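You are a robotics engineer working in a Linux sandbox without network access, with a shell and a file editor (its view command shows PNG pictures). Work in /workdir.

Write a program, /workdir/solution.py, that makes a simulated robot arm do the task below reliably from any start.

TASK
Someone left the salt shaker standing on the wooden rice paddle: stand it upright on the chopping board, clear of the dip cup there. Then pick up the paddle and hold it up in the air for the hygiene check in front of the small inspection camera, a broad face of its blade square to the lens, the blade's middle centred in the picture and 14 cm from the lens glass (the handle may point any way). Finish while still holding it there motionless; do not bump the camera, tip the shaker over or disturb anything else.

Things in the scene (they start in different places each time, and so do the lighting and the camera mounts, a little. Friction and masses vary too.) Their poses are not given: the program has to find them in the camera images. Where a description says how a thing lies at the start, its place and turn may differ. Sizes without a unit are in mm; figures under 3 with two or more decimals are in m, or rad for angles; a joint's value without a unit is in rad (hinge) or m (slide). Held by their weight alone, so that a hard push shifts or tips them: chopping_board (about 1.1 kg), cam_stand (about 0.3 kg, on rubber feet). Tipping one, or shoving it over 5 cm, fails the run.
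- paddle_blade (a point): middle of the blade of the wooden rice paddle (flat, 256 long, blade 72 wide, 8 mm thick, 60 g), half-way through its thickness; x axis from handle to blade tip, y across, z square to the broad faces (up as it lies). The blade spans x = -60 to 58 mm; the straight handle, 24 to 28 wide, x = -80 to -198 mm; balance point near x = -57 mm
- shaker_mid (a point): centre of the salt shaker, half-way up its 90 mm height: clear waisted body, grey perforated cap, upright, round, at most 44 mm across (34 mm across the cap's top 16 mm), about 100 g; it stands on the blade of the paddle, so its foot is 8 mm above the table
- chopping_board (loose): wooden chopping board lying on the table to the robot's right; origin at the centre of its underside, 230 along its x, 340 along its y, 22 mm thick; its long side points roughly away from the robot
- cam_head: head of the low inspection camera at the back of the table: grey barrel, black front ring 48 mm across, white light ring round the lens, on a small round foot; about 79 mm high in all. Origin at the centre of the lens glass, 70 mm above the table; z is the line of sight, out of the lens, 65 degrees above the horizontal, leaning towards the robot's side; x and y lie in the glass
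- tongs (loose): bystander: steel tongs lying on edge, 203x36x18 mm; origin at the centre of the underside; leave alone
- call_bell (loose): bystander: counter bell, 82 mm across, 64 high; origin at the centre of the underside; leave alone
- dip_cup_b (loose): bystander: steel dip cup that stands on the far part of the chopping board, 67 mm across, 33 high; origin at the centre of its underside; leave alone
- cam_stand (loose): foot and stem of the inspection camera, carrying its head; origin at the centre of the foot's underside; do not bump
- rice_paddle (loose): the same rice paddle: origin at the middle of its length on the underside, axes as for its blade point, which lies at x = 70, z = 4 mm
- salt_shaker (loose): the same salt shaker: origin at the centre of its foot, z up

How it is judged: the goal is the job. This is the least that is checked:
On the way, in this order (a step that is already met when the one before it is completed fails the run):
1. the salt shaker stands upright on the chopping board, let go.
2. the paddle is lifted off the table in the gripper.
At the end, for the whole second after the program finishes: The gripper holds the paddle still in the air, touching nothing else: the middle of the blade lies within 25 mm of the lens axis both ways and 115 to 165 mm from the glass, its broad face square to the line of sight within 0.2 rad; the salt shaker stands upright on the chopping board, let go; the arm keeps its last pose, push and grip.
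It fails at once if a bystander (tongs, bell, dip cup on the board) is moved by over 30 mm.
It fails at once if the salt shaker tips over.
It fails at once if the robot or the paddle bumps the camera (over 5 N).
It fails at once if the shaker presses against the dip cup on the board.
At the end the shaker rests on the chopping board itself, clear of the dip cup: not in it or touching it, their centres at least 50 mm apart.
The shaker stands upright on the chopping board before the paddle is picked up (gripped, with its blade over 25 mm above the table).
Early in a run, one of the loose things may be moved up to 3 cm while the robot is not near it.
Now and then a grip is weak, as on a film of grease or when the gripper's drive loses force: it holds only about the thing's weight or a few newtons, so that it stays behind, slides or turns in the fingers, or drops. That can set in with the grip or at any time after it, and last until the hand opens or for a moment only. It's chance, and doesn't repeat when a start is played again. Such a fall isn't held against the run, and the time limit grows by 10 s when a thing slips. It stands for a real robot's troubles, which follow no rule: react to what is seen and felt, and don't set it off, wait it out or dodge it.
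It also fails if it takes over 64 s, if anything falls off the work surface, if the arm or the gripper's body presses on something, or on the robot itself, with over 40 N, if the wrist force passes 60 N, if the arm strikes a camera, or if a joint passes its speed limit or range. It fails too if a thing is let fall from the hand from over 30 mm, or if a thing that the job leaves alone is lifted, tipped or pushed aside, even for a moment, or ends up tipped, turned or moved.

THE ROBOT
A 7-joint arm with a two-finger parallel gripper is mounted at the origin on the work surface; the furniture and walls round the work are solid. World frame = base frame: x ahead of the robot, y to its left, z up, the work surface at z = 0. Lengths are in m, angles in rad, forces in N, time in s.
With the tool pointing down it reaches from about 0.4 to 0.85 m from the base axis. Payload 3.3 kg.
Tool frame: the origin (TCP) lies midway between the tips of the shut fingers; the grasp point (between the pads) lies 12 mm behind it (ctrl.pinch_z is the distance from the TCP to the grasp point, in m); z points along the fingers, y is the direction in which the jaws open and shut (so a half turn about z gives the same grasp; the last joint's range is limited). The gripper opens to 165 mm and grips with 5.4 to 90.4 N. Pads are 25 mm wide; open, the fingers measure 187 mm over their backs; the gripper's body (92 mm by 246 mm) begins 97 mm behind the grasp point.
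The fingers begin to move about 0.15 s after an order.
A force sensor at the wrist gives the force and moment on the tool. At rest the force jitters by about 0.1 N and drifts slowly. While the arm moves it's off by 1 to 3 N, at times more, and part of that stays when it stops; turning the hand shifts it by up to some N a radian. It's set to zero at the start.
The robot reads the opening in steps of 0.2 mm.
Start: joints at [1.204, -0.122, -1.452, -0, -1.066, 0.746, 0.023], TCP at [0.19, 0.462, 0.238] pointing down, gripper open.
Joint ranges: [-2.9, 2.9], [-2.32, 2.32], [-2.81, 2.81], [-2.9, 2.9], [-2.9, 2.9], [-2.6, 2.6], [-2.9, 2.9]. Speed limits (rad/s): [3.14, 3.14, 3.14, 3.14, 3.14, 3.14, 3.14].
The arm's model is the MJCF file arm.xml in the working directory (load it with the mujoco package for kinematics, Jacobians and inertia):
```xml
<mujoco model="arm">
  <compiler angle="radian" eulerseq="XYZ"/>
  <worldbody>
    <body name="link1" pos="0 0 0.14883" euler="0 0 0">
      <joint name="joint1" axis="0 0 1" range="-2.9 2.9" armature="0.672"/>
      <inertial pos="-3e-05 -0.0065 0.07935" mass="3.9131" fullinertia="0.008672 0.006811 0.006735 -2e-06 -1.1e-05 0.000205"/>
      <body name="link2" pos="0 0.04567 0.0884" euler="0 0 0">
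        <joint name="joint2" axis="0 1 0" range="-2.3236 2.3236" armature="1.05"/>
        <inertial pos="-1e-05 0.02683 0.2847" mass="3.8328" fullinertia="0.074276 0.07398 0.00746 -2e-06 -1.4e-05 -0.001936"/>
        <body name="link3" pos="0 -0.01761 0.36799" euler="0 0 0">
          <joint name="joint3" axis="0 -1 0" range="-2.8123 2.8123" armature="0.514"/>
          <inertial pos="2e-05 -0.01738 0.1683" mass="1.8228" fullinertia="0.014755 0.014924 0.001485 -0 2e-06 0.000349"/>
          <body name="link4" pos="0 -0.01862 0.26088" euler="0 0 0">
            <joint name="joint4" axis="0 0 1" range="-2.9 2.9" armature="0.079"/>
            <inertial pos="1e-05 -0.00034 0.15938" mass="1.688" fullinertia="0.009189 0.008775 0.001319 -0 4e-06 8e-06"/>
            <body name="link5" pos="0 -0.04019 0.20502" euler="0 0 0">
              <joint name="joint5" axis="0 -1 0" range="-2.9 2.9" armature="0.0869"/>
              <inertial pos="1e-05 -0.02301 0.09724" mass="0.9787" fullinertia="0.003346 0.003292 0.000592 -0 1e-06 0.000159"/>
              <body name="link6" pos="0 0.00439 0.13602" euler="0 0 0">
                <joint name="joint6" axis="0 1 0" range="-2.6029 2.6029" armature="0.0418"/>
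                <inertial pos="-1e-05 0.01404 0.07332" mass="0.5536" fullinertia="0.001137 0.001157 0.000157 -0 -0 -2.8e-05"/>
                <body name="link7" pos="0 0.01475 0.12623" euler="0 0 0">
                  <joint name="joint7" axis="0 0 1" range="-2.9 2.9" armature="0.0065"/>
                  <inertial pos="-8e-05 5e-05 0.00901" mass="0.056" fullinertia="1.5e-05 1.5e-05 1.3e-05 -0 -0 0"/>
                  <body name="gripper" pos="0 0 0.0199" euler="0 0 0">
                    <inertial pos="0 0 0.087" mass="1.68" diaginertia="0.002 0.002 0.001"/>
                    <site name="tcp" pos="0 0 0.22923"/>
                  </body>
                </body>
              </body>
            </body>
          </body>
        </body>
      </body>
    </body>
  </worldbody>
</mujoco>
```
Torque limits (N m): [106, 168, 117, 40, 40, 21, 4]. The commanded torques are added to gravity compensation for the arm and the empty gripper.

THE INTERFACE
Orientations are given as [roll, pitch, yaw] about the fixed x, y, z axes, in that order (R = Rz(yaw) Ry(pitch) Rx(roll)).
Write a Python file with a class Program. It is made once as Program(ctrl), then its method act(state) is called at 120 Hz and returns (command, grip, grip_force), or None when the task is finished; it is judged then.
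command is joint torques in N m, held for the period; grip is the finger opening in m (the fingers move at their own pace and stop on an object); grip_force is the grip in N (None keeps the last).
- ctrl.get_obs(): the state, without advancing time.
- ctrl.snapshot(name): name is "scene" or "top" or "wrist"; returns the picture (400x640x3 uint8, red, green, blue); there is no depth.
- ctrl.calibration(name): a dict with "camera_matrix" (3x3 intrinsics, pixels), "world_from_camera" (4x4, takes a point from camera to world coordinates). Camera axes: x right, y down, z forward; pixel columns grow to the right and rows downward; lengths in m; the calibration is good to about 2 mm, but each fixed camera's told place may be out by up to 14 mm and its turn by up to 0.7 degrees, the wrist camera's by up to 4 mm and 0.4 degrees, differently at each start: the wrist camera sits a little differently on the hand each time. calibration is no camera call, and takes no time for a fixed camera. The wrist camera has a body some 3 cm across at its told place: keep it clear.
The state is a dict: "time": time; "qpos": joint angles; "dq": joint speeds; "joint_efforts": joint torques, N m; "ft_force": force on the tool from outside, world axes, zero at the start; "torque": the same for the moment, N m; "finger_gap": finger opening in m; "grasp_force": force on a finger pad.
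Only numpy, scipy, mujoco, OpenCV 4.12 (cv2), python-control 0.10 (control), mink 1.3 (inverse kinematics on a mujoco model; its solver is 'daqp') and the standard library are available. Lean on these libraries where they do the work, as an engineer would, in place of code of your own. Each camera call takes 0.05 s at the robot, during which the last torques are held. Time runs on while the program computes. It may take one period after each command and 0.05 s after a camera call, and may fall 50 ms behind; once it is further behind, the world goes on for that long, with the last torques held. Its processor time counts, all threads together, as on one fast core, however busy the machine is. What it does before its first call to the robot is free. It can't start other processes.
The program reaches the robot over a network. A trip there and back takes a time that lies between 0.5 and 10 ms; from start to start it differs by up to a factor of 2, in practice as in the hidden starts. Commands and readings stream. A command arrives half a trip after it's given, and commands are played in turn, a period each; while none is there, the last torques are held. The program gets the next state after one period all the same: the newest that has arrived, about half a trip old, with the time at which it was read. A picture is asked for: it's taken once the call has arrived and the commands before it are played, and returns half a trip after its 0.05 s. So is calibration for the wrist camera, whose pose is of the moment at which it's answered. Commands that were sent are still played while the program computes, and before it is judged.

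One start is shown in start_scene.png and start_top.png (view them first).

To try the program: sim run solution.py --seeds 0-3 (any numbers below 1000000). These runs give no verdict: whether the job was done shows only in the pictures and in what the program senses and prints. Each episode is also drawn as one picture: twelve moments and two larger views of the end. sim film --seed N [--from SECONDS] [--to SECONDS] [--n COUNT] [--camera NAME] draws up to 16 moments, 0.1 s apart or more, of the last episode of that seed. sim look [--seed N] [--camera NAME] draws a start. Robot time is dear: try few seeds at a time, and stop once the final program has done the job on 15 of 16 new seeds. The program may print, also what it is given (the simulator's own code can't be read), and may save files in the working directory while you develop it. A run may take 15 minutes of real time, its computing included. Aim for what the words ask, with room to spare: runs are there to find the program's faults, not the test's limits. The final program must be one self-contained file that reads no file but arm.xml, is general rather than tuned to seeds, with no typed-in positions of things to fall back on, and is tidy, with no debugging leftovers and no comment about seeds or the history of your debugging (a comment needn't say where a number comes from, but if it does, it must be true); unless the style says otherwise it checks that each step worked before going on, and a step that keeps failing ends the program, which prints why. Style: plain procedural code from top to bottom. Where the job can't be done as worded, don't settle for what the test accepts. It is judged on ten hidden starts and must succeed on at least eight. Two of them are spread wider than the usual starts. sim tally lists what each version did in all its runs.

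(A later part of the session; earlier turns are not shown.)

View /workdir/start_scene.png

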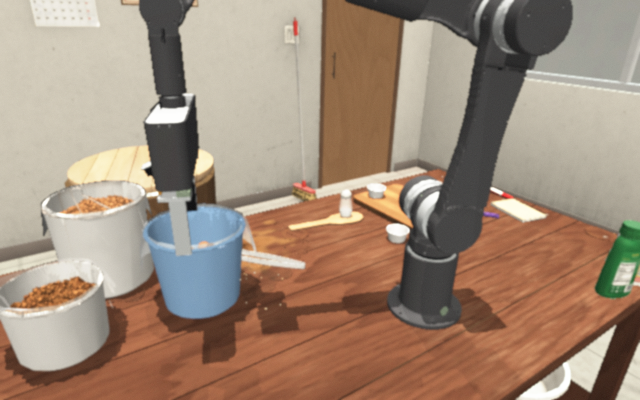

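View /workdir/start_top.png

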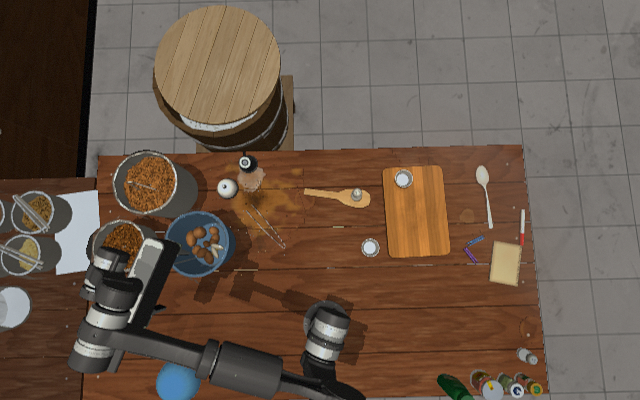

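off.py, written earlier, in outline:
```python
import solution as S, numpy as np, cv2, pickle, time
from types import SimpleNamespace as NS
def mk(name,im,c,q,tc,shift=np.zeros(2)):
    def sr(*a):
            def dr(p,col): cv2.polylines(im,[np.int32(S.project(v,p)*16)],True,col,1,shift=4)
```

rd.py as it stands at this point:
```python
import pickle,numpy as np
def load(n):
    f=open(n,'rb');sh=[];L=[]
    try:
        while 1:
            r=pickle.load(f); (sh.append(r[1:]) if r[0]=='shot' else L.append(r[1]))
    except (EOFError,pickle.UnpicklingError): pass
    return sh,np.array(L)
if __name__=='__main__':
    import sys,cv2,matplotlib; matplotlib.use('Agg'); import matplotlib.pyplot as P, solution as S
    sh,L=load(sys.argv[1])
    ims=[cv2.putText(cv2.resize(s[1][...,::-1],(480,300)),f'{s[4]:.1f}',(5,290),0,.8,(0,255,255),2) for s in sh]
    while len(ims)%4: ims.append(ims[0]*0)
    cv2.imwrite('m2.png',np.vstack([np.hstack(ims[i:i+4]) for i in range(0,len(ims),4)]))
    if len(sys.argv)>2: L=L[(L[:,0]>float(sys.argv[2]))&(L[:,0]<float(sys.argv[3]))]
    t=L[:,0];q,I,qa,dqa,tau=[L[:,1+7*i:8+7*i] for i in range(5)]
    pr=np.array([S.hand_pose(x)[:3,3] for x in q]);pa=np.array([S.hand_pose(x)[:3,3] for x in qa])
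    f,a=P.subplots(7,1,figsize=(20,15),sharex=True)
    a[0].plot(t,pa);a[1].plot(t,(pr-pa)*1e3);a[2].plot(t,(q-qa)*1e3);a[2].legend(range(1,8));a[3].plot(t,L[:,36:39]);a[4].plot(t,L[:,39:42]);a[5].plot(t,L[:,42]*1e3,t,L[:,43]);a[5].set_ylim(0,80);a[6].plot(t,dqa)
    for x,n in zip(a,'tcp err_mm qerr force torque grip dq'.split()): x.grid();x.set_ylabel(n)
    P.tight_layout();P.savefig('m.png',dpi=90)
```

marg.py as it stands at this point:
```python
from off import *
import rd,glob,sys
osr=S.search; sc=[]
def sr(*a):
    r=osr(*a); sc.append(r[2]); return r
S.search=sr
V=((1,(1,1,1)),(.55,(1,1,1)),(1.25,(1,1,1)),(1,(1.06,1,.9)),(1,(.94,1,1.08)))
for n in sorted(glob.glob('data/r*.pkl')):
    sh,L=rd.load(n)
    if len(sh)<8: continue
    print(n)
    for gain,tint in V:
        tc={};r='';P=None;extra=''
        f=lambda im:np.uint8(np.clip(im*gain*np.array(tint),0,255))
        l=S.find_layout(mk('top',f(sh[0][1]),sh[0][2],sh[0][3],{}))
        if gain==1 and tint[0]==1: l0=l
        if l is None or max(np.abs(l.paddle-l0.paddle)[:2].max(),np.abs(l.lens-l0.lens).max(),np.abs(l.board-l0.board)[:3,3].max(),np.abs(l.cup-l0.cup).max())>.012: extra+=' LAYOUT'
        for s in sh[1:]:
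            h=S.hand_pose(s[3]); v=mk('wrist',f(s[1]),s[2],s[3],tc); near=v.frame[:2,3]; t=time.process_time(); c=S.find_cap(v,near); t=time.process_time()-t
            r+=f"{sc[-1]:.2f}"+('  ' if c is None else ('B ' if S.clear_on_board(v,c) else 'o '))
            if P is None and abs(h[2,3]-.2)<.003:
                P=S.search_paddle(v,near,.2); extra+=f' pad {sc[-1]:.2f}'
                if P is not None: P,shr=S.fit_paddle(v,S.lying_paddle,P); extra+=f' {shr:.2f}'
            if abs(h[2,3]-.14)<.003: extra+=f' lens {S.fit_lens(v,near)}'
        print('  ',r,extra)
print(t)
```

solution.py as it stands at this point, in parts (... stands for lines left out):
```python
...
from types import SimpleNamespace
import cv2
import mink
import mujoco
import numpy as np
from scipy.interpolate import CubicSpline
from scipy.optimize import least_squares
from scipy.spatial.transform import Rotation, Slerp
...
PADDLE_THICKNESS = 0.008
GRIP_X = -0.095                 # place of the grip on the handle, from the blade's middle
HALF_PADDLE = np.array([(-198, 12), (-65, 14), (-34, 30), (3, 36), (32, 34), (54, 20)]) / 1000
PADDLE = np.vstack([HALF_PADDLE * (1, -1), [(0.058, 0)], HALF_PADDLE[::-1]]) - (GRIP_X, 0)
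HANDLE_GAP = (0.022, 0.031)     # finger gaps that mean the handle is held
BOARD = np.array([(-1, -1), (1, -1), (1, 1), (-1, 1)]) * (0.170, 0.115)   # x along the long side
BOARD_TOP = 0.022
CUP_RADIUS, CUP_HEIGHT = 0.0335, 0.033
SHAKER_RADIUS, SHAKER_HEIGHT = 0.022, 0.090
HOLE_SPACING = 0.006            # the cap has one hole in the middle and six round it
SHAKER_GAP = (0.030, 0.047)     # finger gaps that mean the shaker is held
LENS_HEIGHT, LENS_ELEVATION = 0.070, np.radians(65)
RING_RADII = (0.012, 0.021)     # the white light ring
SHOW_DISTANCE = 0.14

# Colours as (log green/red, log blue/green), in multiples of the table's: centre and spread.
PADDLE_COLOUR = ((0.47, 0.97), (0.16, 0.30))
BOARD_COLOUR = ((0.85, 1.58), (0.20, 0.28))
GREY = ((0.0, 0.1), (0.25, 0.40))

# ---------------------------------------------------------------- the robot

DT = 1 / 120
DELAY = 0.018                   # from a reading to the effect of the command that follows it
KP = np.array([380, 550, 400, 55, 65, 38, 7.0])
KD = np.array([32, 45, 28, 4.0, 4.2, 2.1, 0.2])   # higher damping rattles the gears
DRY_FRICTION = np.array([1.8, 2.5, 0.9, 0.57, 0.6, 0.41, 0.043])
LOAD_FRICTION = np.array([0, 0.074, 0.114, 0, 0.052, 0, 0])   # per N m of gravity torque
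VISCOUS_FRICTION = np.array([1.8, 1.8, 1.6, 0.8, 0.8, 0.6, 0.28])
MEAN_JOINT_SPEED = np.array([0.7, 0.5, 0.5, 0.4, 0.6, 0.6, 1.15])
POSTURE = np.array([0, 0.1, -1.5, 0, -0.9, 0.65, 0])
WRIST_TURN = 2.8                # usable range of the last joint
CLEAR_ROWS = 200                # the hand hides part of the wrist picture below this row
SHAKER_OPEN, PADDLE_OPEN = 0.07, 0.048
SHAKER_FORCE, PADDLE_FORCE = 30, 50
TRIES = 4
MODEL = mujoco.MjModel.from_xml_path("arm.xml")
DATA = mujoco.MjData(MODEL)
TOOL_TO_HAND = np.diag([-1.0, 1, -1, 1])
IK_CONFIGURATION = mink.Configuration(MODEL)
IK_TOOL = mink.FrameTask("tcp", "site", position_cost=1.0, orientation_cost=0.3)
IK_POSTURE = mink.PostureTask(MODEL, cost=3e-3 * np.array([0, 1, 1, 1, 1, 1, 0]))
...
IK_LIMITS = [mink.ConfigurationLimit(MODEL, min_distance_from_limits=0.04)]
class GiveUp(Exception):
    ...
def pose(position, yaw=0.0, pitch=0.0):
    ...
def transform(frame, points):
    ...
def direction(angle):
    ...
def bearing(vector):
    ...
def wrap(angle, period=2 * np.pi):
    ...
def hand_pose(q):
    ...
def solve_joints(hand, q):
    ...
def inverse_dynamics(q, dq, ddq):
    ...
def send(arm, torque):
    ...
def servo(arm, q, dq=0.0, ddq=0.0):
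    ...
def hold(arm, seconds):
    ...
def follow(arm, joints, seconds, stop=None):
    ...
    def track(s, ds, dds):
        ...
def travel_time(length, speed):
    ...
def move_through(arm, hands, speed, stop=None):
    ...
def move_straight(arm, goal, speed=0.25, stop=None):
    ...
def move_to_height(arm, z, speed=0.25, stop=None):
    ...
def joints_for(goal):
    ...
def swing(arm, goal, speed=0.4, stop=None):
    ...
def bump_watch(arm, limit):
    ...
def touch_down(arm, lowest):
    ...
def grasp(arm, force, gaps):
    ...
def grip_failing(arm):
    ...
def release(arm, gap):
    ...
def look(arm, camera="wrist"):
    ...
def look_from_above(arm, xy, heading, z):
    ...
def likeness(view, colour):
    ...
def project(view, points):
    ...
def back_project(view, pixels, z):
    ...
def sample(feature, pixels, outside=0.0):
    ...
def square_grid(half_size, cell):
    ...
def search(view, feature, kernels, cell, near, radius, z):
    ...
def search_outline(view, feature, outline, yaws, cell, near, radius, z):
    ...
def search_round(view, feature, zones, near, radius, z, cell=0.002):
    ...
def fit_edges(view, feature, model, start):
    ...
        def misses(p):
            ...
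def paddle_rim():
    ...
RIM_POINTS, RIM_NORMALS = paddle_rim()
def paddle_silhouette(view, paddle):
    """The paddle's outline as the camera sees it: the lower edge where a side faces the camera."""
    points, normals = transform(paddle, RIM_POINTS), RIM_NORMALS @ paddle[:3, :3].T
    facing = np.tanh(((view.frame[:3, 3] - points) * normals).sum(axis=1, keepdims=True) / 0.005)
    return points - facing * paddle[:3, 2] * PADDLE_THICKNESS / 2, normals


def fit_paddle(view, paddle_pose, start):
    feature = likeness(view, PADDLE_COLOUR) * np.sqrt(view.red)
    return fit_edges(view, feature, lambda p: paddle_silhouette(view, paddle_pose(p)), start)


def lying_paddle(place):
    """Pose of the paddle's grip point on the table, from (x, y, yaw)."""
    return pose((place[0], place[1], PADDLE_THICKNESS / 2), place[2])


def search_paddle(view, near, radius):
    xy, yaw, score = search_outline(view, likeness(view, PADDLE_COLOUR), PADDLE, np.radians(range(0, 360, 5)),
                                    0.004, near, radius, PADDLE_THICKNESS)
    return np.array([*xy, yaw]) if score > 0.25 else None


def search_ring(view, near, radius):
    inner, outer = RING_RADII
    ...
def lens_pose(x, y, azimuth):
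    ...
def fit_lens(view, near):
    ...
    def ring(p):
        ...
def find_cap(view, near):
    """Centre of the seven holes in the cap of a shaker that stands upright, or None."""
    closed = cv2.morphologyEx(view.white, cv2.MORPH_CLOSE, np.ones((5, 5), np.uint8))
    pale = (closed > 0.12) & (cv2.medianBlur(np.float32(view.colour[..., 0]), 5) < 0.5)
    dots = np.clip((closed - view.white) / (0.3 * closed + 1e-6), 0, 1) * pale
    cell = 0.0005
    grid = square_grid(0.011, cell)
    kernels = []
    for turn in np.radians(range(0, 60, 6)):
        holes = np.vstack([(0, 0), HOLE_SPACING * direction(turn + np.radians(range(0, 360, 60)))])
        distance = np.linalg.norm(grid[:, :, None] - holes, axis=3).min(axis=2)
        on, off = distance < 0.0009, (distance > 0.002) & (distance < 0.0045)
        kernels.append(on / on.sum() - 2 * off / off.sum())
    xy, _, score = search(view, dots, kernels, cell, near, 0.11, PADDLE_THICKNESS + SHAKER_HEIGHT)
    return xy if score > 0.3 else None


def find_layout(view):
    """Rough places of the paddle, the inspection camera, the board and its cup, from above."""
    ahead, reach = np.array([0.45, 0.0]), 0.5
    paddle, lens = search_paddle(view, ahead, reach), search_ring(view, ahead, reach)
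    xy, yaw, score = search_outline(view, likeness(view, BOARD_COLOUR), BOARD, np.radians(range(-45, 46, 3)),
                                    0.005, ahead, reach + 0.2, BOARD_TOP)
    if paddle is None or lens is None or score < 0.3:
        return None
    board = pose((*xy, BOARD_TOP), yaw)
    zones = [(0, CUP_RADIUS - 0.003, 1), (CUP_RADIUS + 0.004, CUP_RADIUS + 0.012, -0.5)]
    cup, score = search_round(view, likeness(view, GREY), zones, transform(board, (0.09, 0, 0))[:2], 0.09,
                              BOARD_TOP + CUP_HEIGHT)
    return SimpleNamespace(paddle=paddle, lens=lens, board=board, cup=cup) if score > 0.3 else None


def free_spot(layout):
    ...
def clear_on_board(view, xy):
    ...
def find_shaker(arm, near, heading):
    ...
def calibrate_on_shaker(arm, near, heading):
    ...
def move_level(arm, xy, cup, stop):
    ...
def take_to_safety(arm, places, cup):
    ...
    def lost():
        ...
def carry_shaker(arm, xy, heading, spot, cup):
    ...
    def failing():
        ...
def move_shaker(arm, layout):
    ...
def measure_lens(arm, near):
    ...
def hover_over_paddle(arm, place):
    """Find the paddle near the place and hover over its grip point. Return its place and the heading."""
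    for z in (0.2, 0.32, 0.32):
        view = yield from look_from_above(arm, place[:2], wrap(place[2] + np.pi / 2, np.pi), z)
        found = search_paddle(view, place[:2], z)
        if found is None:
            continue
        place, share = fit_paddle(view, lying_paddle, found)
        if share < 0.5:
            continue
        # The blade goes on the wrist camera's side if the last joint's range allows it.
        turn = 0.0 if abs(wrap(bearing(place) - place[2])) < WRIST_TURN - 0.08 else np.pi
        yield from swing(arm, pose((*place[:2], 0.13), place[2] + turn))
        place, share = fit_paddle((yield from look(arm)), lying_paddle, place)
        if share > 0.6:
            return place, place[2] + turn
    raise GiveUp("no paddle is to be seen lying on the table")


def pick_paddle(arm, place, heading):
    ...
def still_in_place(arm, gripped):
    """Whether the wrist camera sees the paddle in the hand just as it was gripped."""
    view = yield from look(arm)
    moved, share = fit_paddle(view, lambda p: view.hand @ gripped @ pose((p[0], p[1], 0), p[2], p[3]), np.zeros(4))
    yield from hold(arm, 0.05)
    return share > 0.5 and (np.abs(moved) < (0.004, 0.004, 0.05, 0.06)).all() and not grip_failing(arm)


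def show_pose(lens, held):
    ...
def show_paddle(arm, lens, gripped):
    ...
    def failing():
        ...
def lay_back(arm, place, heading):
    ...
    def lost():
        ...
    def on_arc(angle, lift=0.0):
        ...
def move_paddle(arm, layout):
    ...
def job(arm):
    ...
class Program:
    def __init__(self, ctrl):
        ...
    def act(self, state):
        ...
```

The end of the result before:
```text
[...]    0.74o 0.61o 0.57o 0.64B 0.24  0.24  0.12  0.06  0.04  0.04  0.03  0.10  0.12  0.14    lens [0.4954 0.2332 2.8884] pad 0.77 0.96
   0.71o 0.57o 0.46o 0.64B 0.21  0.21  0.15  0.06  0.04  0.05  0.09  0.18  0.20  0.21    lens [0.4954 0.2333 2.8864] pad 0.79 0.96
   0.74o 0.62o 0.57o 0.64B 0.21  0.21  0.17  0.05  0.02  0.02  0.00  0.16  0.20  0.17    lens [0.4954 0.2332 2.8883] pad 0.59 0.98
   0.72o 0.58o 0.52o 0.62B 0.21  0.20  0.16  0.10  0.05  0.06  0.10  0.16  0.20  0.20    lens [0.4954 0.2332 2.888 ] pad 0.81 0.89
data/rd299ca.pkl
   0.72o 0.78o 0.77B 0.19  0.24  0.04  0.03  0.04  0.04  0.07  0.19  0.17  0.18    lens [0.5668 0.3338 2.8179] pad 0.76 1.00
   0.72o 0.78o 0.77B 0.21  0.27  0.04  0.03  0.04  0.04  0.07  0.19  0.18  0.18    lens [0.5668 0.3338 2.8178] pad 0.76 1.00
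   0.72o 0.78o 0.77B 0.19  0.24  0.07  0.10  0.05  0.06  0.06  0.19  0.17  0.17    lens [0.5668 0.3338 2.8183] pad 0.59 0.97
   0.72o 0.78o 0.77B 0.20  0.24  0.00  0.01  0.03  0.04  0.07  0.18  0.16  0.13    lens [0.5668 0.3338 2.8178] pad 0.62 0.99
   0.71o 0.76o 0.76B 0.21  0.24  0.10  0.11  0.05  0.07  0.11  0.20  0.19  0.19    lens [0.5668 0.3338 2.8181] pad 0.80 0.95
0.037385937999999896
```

```bash
cd /workdir; sed -i 's/return xy if score > 0.3 else None/return xy if score > 0.38 else None/' solution.py; grep -n "0.38 else" solution.py; cat > col.py <<'E'
from off import *
import rd,glob
import matplotlib; matplotlib.use('Agg'); import matplotlib.pyplot as P
f,a=P.subplots(3,5,figsize=(20,12));k=0;ims=[]
for n in sorted(glob.glob('data/r*.pkl')):
    sh,L=rd.load(n)
    if len(sh)<8: continue
    tc={};vs=[(mk('wrist',s[1],s[2],s[3],tc),s[1]) for s in sh[1:]]
    c=np.vstack([v.colour.reshape(-1,2)[::23] for v,_ in vs[3:]]);rgb=np.vstack([im[:200].reshape(-1,3)[::23] for _,im in vs[3:]])
    a.flat[k].scatter(*c.T,c=rgb/255,s=1);a.flat[k].set_xlim(-.3,1.4);a.flat[k].set_ylim(-.4,2);a.flat[k].grid();a.flat[k].set_title(f"{n} {tc['wrist']}");k+=1
P.tight_layout();P.savefig('m.png',dpi=90)
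E
python col.py
```

View /workdir/m.png

```text
461:    return xy if score > 0.38 else None
```

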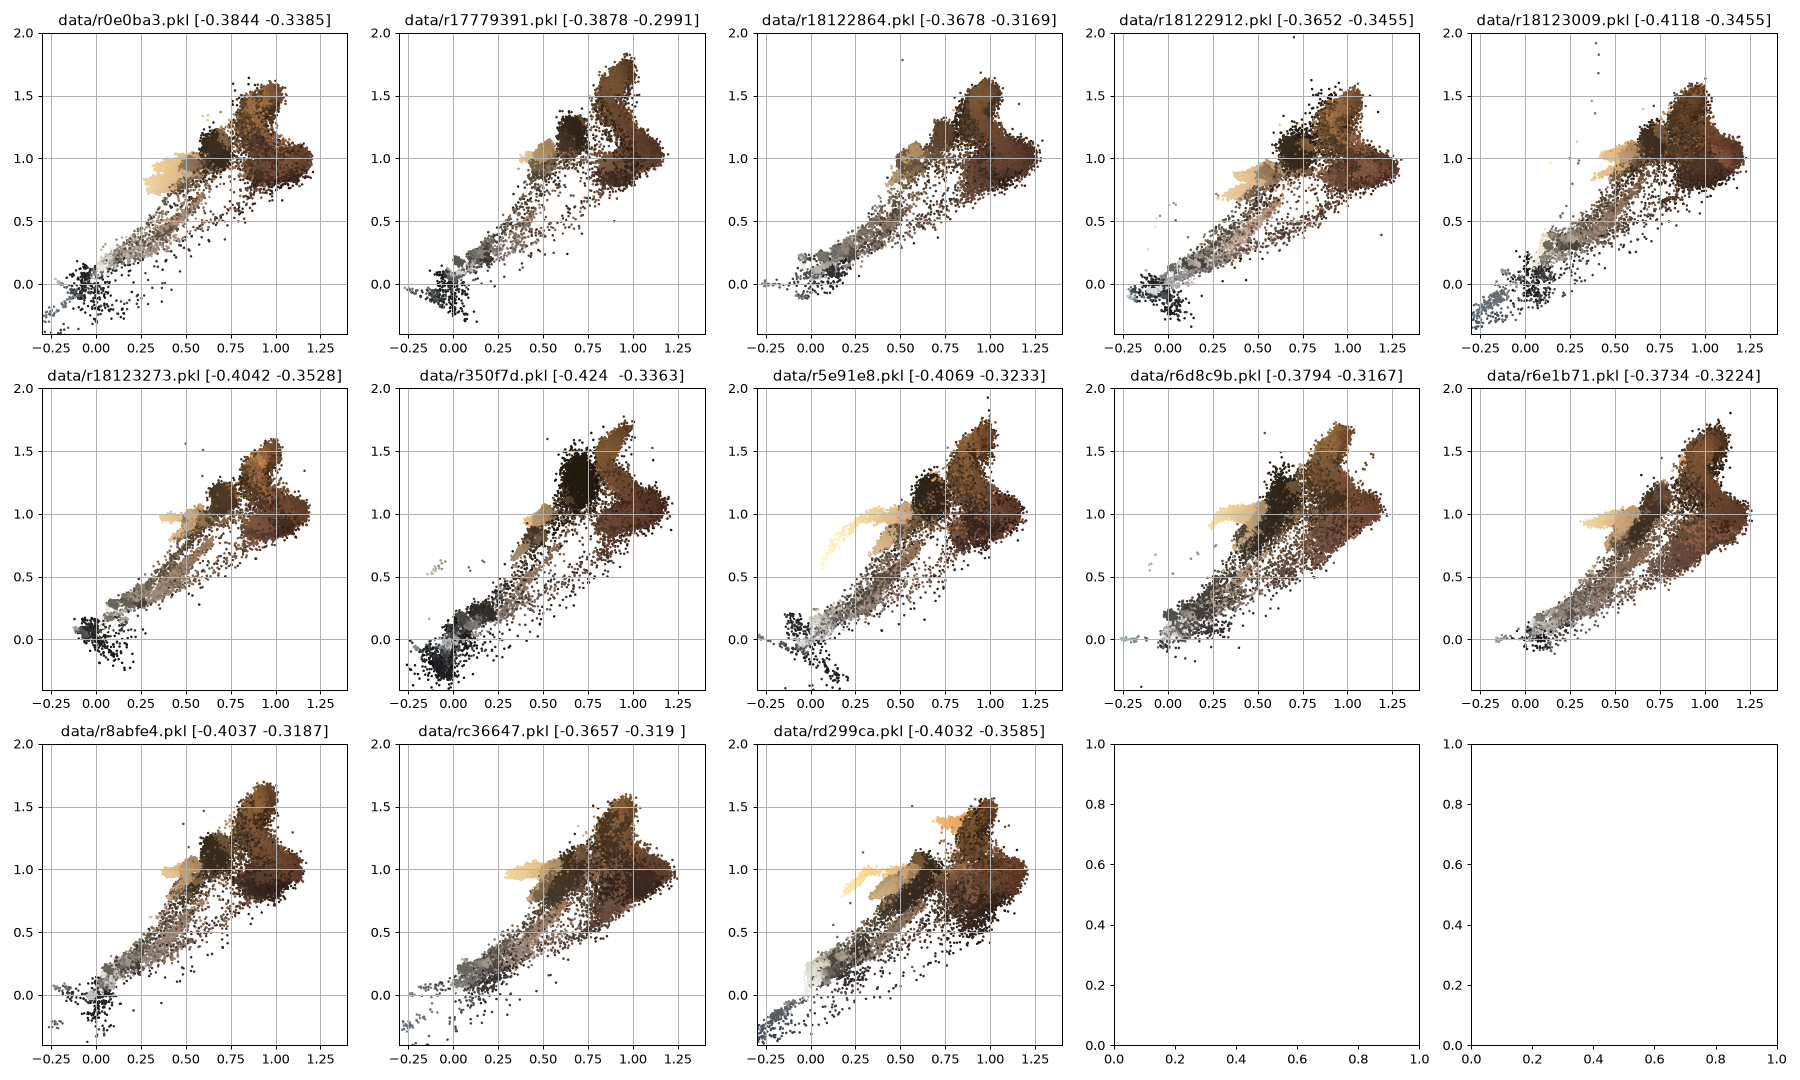

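```bash
cd /workdir; python - <<'E'
s=open('solution.py').read()
def rep(a,b):
    global s
    assert a in s,a
    s=s.replace(a,b)
rep("BOARD_COLOUR = (","PADDLE_IN_GLARE = ((0.18, 0.85), (0.14, 0.22))\nBOARD_COLOUR = (")
rep("likeness(view, PADDLE_COLOUR)","paddle_likeness(view)")
rep("def fit_paddle(",'''def paddle_likeness(view):
    return np.minimum(1, likeness(view, PADDLE_COLOUR) + likeness(view, PADDLE_IN_GLARE) * (view.red > 0.8))


def fit_paddle(''')
open('solution.py','w').write(s)
E
cat > marg2.py <<'E'
from off import *
import rd,glob,sys
osr=S.search; sc=[]
def sr(*a):
    r=osr(*a); sc.append(r[2]); return r
S.search=sr
V=((1,(1,1,1)),(.55,(1,1,1)),(1.25,(1,1,1)),(1,(1.06,1,.9)),(1,(.94,1,1.08)))
for n in sorted(glob.glob('data/r*.pkl')):
    sh,L=rd.load(n)
    if len(sh)<12: continue
    z=[S.hand_pose(s[3])[2,3] for s in sh]; g=max(i for i in range(len(sh)) if z[i]<.005); line=n[5:]
    for gain,tint in V:
        f=lambda im:np.uint8(np.clip(im*gain*np.array(tint),0,255)); tc={}
        l=S.find_layout(mk('top',f(sh[0][1]),sh[0][2],sh[0][3],{}))
        if gain==1 and tint[0]==1: l0=l
        if l is None or np.abs(l.paddle-l0.paddle)[:2].max()>.012: line+=' LAYOUT'
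        vs=[None]+[mk('wrist',f(s[1]),s[2],s[3],tc) for s in sh[1:]]
        P=S.search_paddle(vs[g-2],vs[g-2].frame[:2,3],.2); s0=sc[-1]
        P,a=S.fit_paddle(vs[g-2],S.lying_paddle,P); P,b=S.fit_paddle(vs[g-1],S.lying_paddle,P)
        F,c=S.fit_paddle(vs[g],lambda p:S.pose(p[:3],p[3]),(*P[:2],.004,P[2])); G=np.linalg.inv(vs[g].hand)@S.pose(F[:3],F[3])
        R=[S.fit_paddle(v,lambda p:v.hand@G@S.pose((p[0],p[1],0),p[2],p[3]),np.zeros(4)) for v in vs[g+1:]]
        line+=f" | {s0:.2f} {min(a,b,c):.2f} {min(r[1] for r in R):.2f} {max((np.abs(r[0])/(.004,.004,.05,.06)).max() for r in R):.2f}"
    print(line)
E
python marg2.py; python off.py | head -36 | awk '{print $2}' | sort | head -3
```

```text
r0e0ba3.pkl | 0.86 0.88 0.90 0.11 | 0.84 0.88 0.90 0.10 | 0.88 0.88 0.90 0.14 | 0.73 0.94 0.85 0.20 | 0.85 0.81 0.90 0.17
r18122864.pkl | 0.75 0.81 0.87 0.10 | 0.75 0.81 0.85 0.09 | 0.79 0.81 0.87 0.09 | 0.57 0.82 0.88 0.11 | 0.80 0.79 0.84 0.20
r18122912.pkl | 0.84 0.87 0.81 0.13 | 0.78 0.87 0.81 0.13 | 0.84 0.87 0.81 0.12 | 0.72 0.87 0.85 0.11 | 0.81 0.77 0.85 0.12
r18123009.pkl | 0.76 0.81 0.92 0.11 | 0.74 0.81 0.92 0.11 | 0.82 0.81 0.90 0.11 | 0.62 0.81 0.94 0.11 | 0.86 0.81 0.92 0.12
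r18123273.pkl | 0.73 0.96 1.00 0.33 | 0.72 0.96 1.00 0.33 | 0.79 0.96 1.00 0.51 | 0.57 0.96 1.00 0.17 | 0.82 0.94 1.00 0.48
r350f7d.pkl | 0.82 0.89 0.87 0.08 | 0.82 0.89 0.89 0.08 | 0.83 0.89 0.89 0.08 | 0.73 0.89 0.89 0.05 | 0.74 0.88 0.83 0.10
r5e91e8.pkl | 0.83 0.84 0.85 0.15 | 0.76 0.85 0.87 0.15 | 0.70 0.85 0.83 0.14 | 0.76 0.87 0.83 0.09 | 0.80 0.80 0.85 0.17
r6d8c9b.pkl | 0.84 0.92 0.92 0.16 | 0.62 0.94 0.90 0.16 | 0.54 0.92 0.87 0.10 | 0.79 0.88 0.87 0.11 | 0.78 0.81 0.88 0.27
r6e1b71.pkl | 0.82 0.92 0.88 0.19 | 0.80 0.92 0.86 0.17 | 0.80 0.88 0.86 0.18 | 0.68 0.96 0.88 0.18 | 0.87 0.81 0.88 0.28
r8abfe4.pkl | 0.83 0.89 0.85 0.11 | 0.83 0.92 0.85 0.15 | 0.85 0.91 0.85 0.15 | 0.69 0.91 0.85 0.12 | 0.83 0.87 0.85 0.30
rc36647.pkl | 0.79 0.92 0.87 0.07 | 0.77 0.92 0.83 0.08 | 0.83 0.83 0.85 0.10 | 0.60 0.85 0.85 0.13 | 0.81 0.81 0.88 0.15
rd299ca.pkl | 0.77 0.98 0.91 0.21 | 0.76 0.96 0.94 0.18 | 0.80 0.98 0.91 0.14 | 0.63 0.94 0.81 0.12 | 0.83 0.92 0.90 0.26
[0.5512
[0.5825
[0.5867
Traceback (most recent call last):
  File "/workdir/off.py", line 34, in <module>
    print(i,'cap',S.find_cap(v,np.array([.53,0]),.008)); S.fit_lens(v,np.array([.57,.15]))
                  ~~~~~~~~~~^^^^^^^^^^^^^^^^^^^^^^^^^^
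TypeError: find_cap() takes 2 positional arguments but 3 were given
```

```bash
cd /workdir; python - <<'E'
import rd,glob,numpy as np,solution as S
for n in sorted(glob.glob('data/r*.pkl')):
    sh,L=rd.load(n)
    if len(sh)<12: continue
    z=np.array([S.hand_pose(q)[2,3] for q in L[:,15:22]]); zr=np.array([S.hand_pose(q)[2,3] for q in L[:,1:8]]); p=np.zeros(len(L))
    for i in range(1,len(L)): p[i]=p[i-1]+.2*(L[i,38]-p[i-1])
    vz=np.gradient(zr)*120; o=[]
    dn=(vz<-1e-5); st=np.where(dn[1:]&~dn[:-1])[0]; 
    for a in st:
        b=a+1
        while b<len(L)-1 and dn[b]: b+=1
        if b-a>50 and z[b]<.075:
            slow=vz[a:b].min()>-.04
            m=np.arange(a,b); 
            if slow: m=m[z[m]>z[b]+.002]
            if len(m): o.append(f"{'T' if slow else 'f'} {z[a]:.3f}>{z[b]:.3f} noise {(p[m]-p[a]).max():.1f} peak {p[a:b+30].max()-p[a]:.1f}")
    e=np.array([np.linalg.norm((S.hand_pose(a)-S.hand_pose(b))[:2,3]) for a,b in zip(L[:,1:8],L[:,15:22])])
    print(n[5:],' | '.join(o),'  lateral err low',(e[(z<.1)&(np.abs(vz)>.001)].max()*1e3).round(1))
E
python - <<'E'
s=open('solution.py').read()
def rep(a,b):
    global s
    assert a in s,a
    s=s.replace(a,b)
rep('''def search_paddle(view, near, radius):
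''','''def search_paddle(view, near, radius):
    """The best place (x, y, yaw) for the paddle, and a score that falls with the part not in view."""
''')
rep("return np.array([*xy, yaw]) if score > 0.25 else None","return np.array([*xy, yaw]), score")
rep("    paddle, lens = search_paddle(view, ahead, reach), search_ring(view, ahead, reach)\n","    paddle, paddle_score = search_paddle(view, ahead, reach)\n    lens = search_ring(view, ahead, reach)\n")
rep("if paddle is None or lens is None or score < 0.3:","if paddle_score < 0.25 or lens is None or score < 0.3:")
rep('''    for z in (0.2, 0.32, 0.32):
        view = yield from look_from_above(arm, place[:2], wrap(place[2] + np.pi / 2, np.pi), z)
        found = search_paddle(view, place[:2], z)
        if found is None:
            continue
        place, share = fit_paddle(view, lying_paddle, found)
        if share < 0.5:
            continue
''','''    for z, across in ((0.2, np.pi / 2), (0.32, np.pi / 2), (0.32, 0), (0.2, np.pi / 2)):
        view = yield from look_from_above(arm, place[:2], wrap(place[2] + across, np.pi), z)
        found, score = search_paddle(view, place[:2], z)
        if score > 0.25:
            place = found
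        if score < 0.45:
            continue
        fitted, share = fit_paddle(view, lying_paddle, found)
        if share < 0.5:
            continue
        place = fitted
''')
rep("(0.004, 0.004, 0.05, 0.06)","(0.005, 0.004, 0.05, 0.08)")
open('solution.py','w').write(s)
E
```

```text
r0e0ba3.pkl f 0.180>0.054 noise 1.9 peak 1.9 | T 0.087>0.067 noise 1.1 peak 5.1 | f 0.130>0.015 noise 2.4 peak 2.4 | T 0.015>0.000 noise 0.8 peak 6.4   lateral err low 3.0
r18122864.pkl f 0.180>0.054 noise 1.2 peak 1.2 | T 0.083>0.067 noise 0.5 peak 6.5 | f 0.130>0.015 noise 2.8 peak 2.8 | T 0.015>0.000 noise 0.5 peak 5.6   lateral err low 2.4
r18122912.pkl f 0.180>0.054 noise 1.5 peak 1.5 | T 0.083>0.067 noise 0.6 peak 5.7 | f 0.131>0.015 noise 1.8 peak 1.8 | T 0.015>0.000 noise 0.7 peak 6.8   lateral err low 3.4
r18123009.pkl f 0.180>0.053 noise 1.7 peak 1.7 | T 0.083>0.067 noise 0.3 peak 5.6 | f 0.131>0.015 noise 1.4 peak 1.4 | T 0.015>0.000 noise 0.5 peak 5.4 | f 0.025>0.008 noise 4.4 peak 4.7 | f 0.130>0.015 noise 2.2 peak 2.2 | T 0.015>0.000 noise 0.9 peak 6.0   lateral err low 3.2
r18123273.pkl f 0.180>0.054 noise 1.7 peak 1.7 | T 0.083>0.067 noise 0.2 peak 5.8 | f 0.130>0.015 noise 1.7 peak 1.7 | T 0.015>0.000 noise 0.5 peak 5.4   lateral err low 2.3
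r350f7d.pkl f 0.180>0.053 noise 2.0 peak 2.0 | T 0.087>0.067 noise 0.9 peak 5.0 | f 0.130>0.015 noise 2.4 peak 2.4 | T 0.015>0.000 noise 1.0 peak 5.6   lateral err low 3.1
r5e91e8.pkl f 0.180>0.054 noise 2.1 peak 2.1 | T 0.087>0.067 noise 0.0 peak 6.0 | f 0.130>0.015 noise 1.8 peak 1.8 | T 0.015>0.000 noise 0.2 peak 5.5   lateral err low 3.6
r6d8c9b.pkl f 0.180>0.054 noise 1.5 peak 1.5 | T 0.087>0.067 noise 0.2 peak 5.4 | f 0.130>0.014 noise 1.7 peak 1.7 | T 0.015>0.000 noise 0.7 peak 6.2   lateral err low 2.2
r6e1b71.pkl f 0.180>0.054 noise 1.6 peak 1.6 | T 0.087>0.067 noise 0.7 peak 4.9 | f 0.130>0.015 noise 1.7 peak 1.7 | T 0.015>0.000 noise 0.7 peak 6.6   lateral err low 3.0
r8abfe4.pkl f 0.180>0.054 noise 1.7 peak 1.7 | T 0.087>0.067 noise 0.7 peak 5.7 | f 0.130>0.015 noise 1.4 peak 1.4 | T 0.015>0.000 noise 0.2 peak 4.6   lateral err low 3.0
rc36647.pkl f 0.260>0.053 noise 1.5 peak 1.5 | T 0.087>0.067 noise 0.5 peak 5.2 | f 0.130>0.015 noise 1.6 peak 1.6 | T 0.015>0.000 noise 0.6 peak 5.1   lateral err low 2.8
rd299ca.pkl f 0.180>0.054 noise 2.4 peak 2.4 | T 0.087>0.067 noise 0.2 peak 5.9 | f 0.131>0.015 noise 1.7 peak 1.7 | T 0.015>0.000 noise 0.4 peak 6.1   lateral err low 2.5
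```

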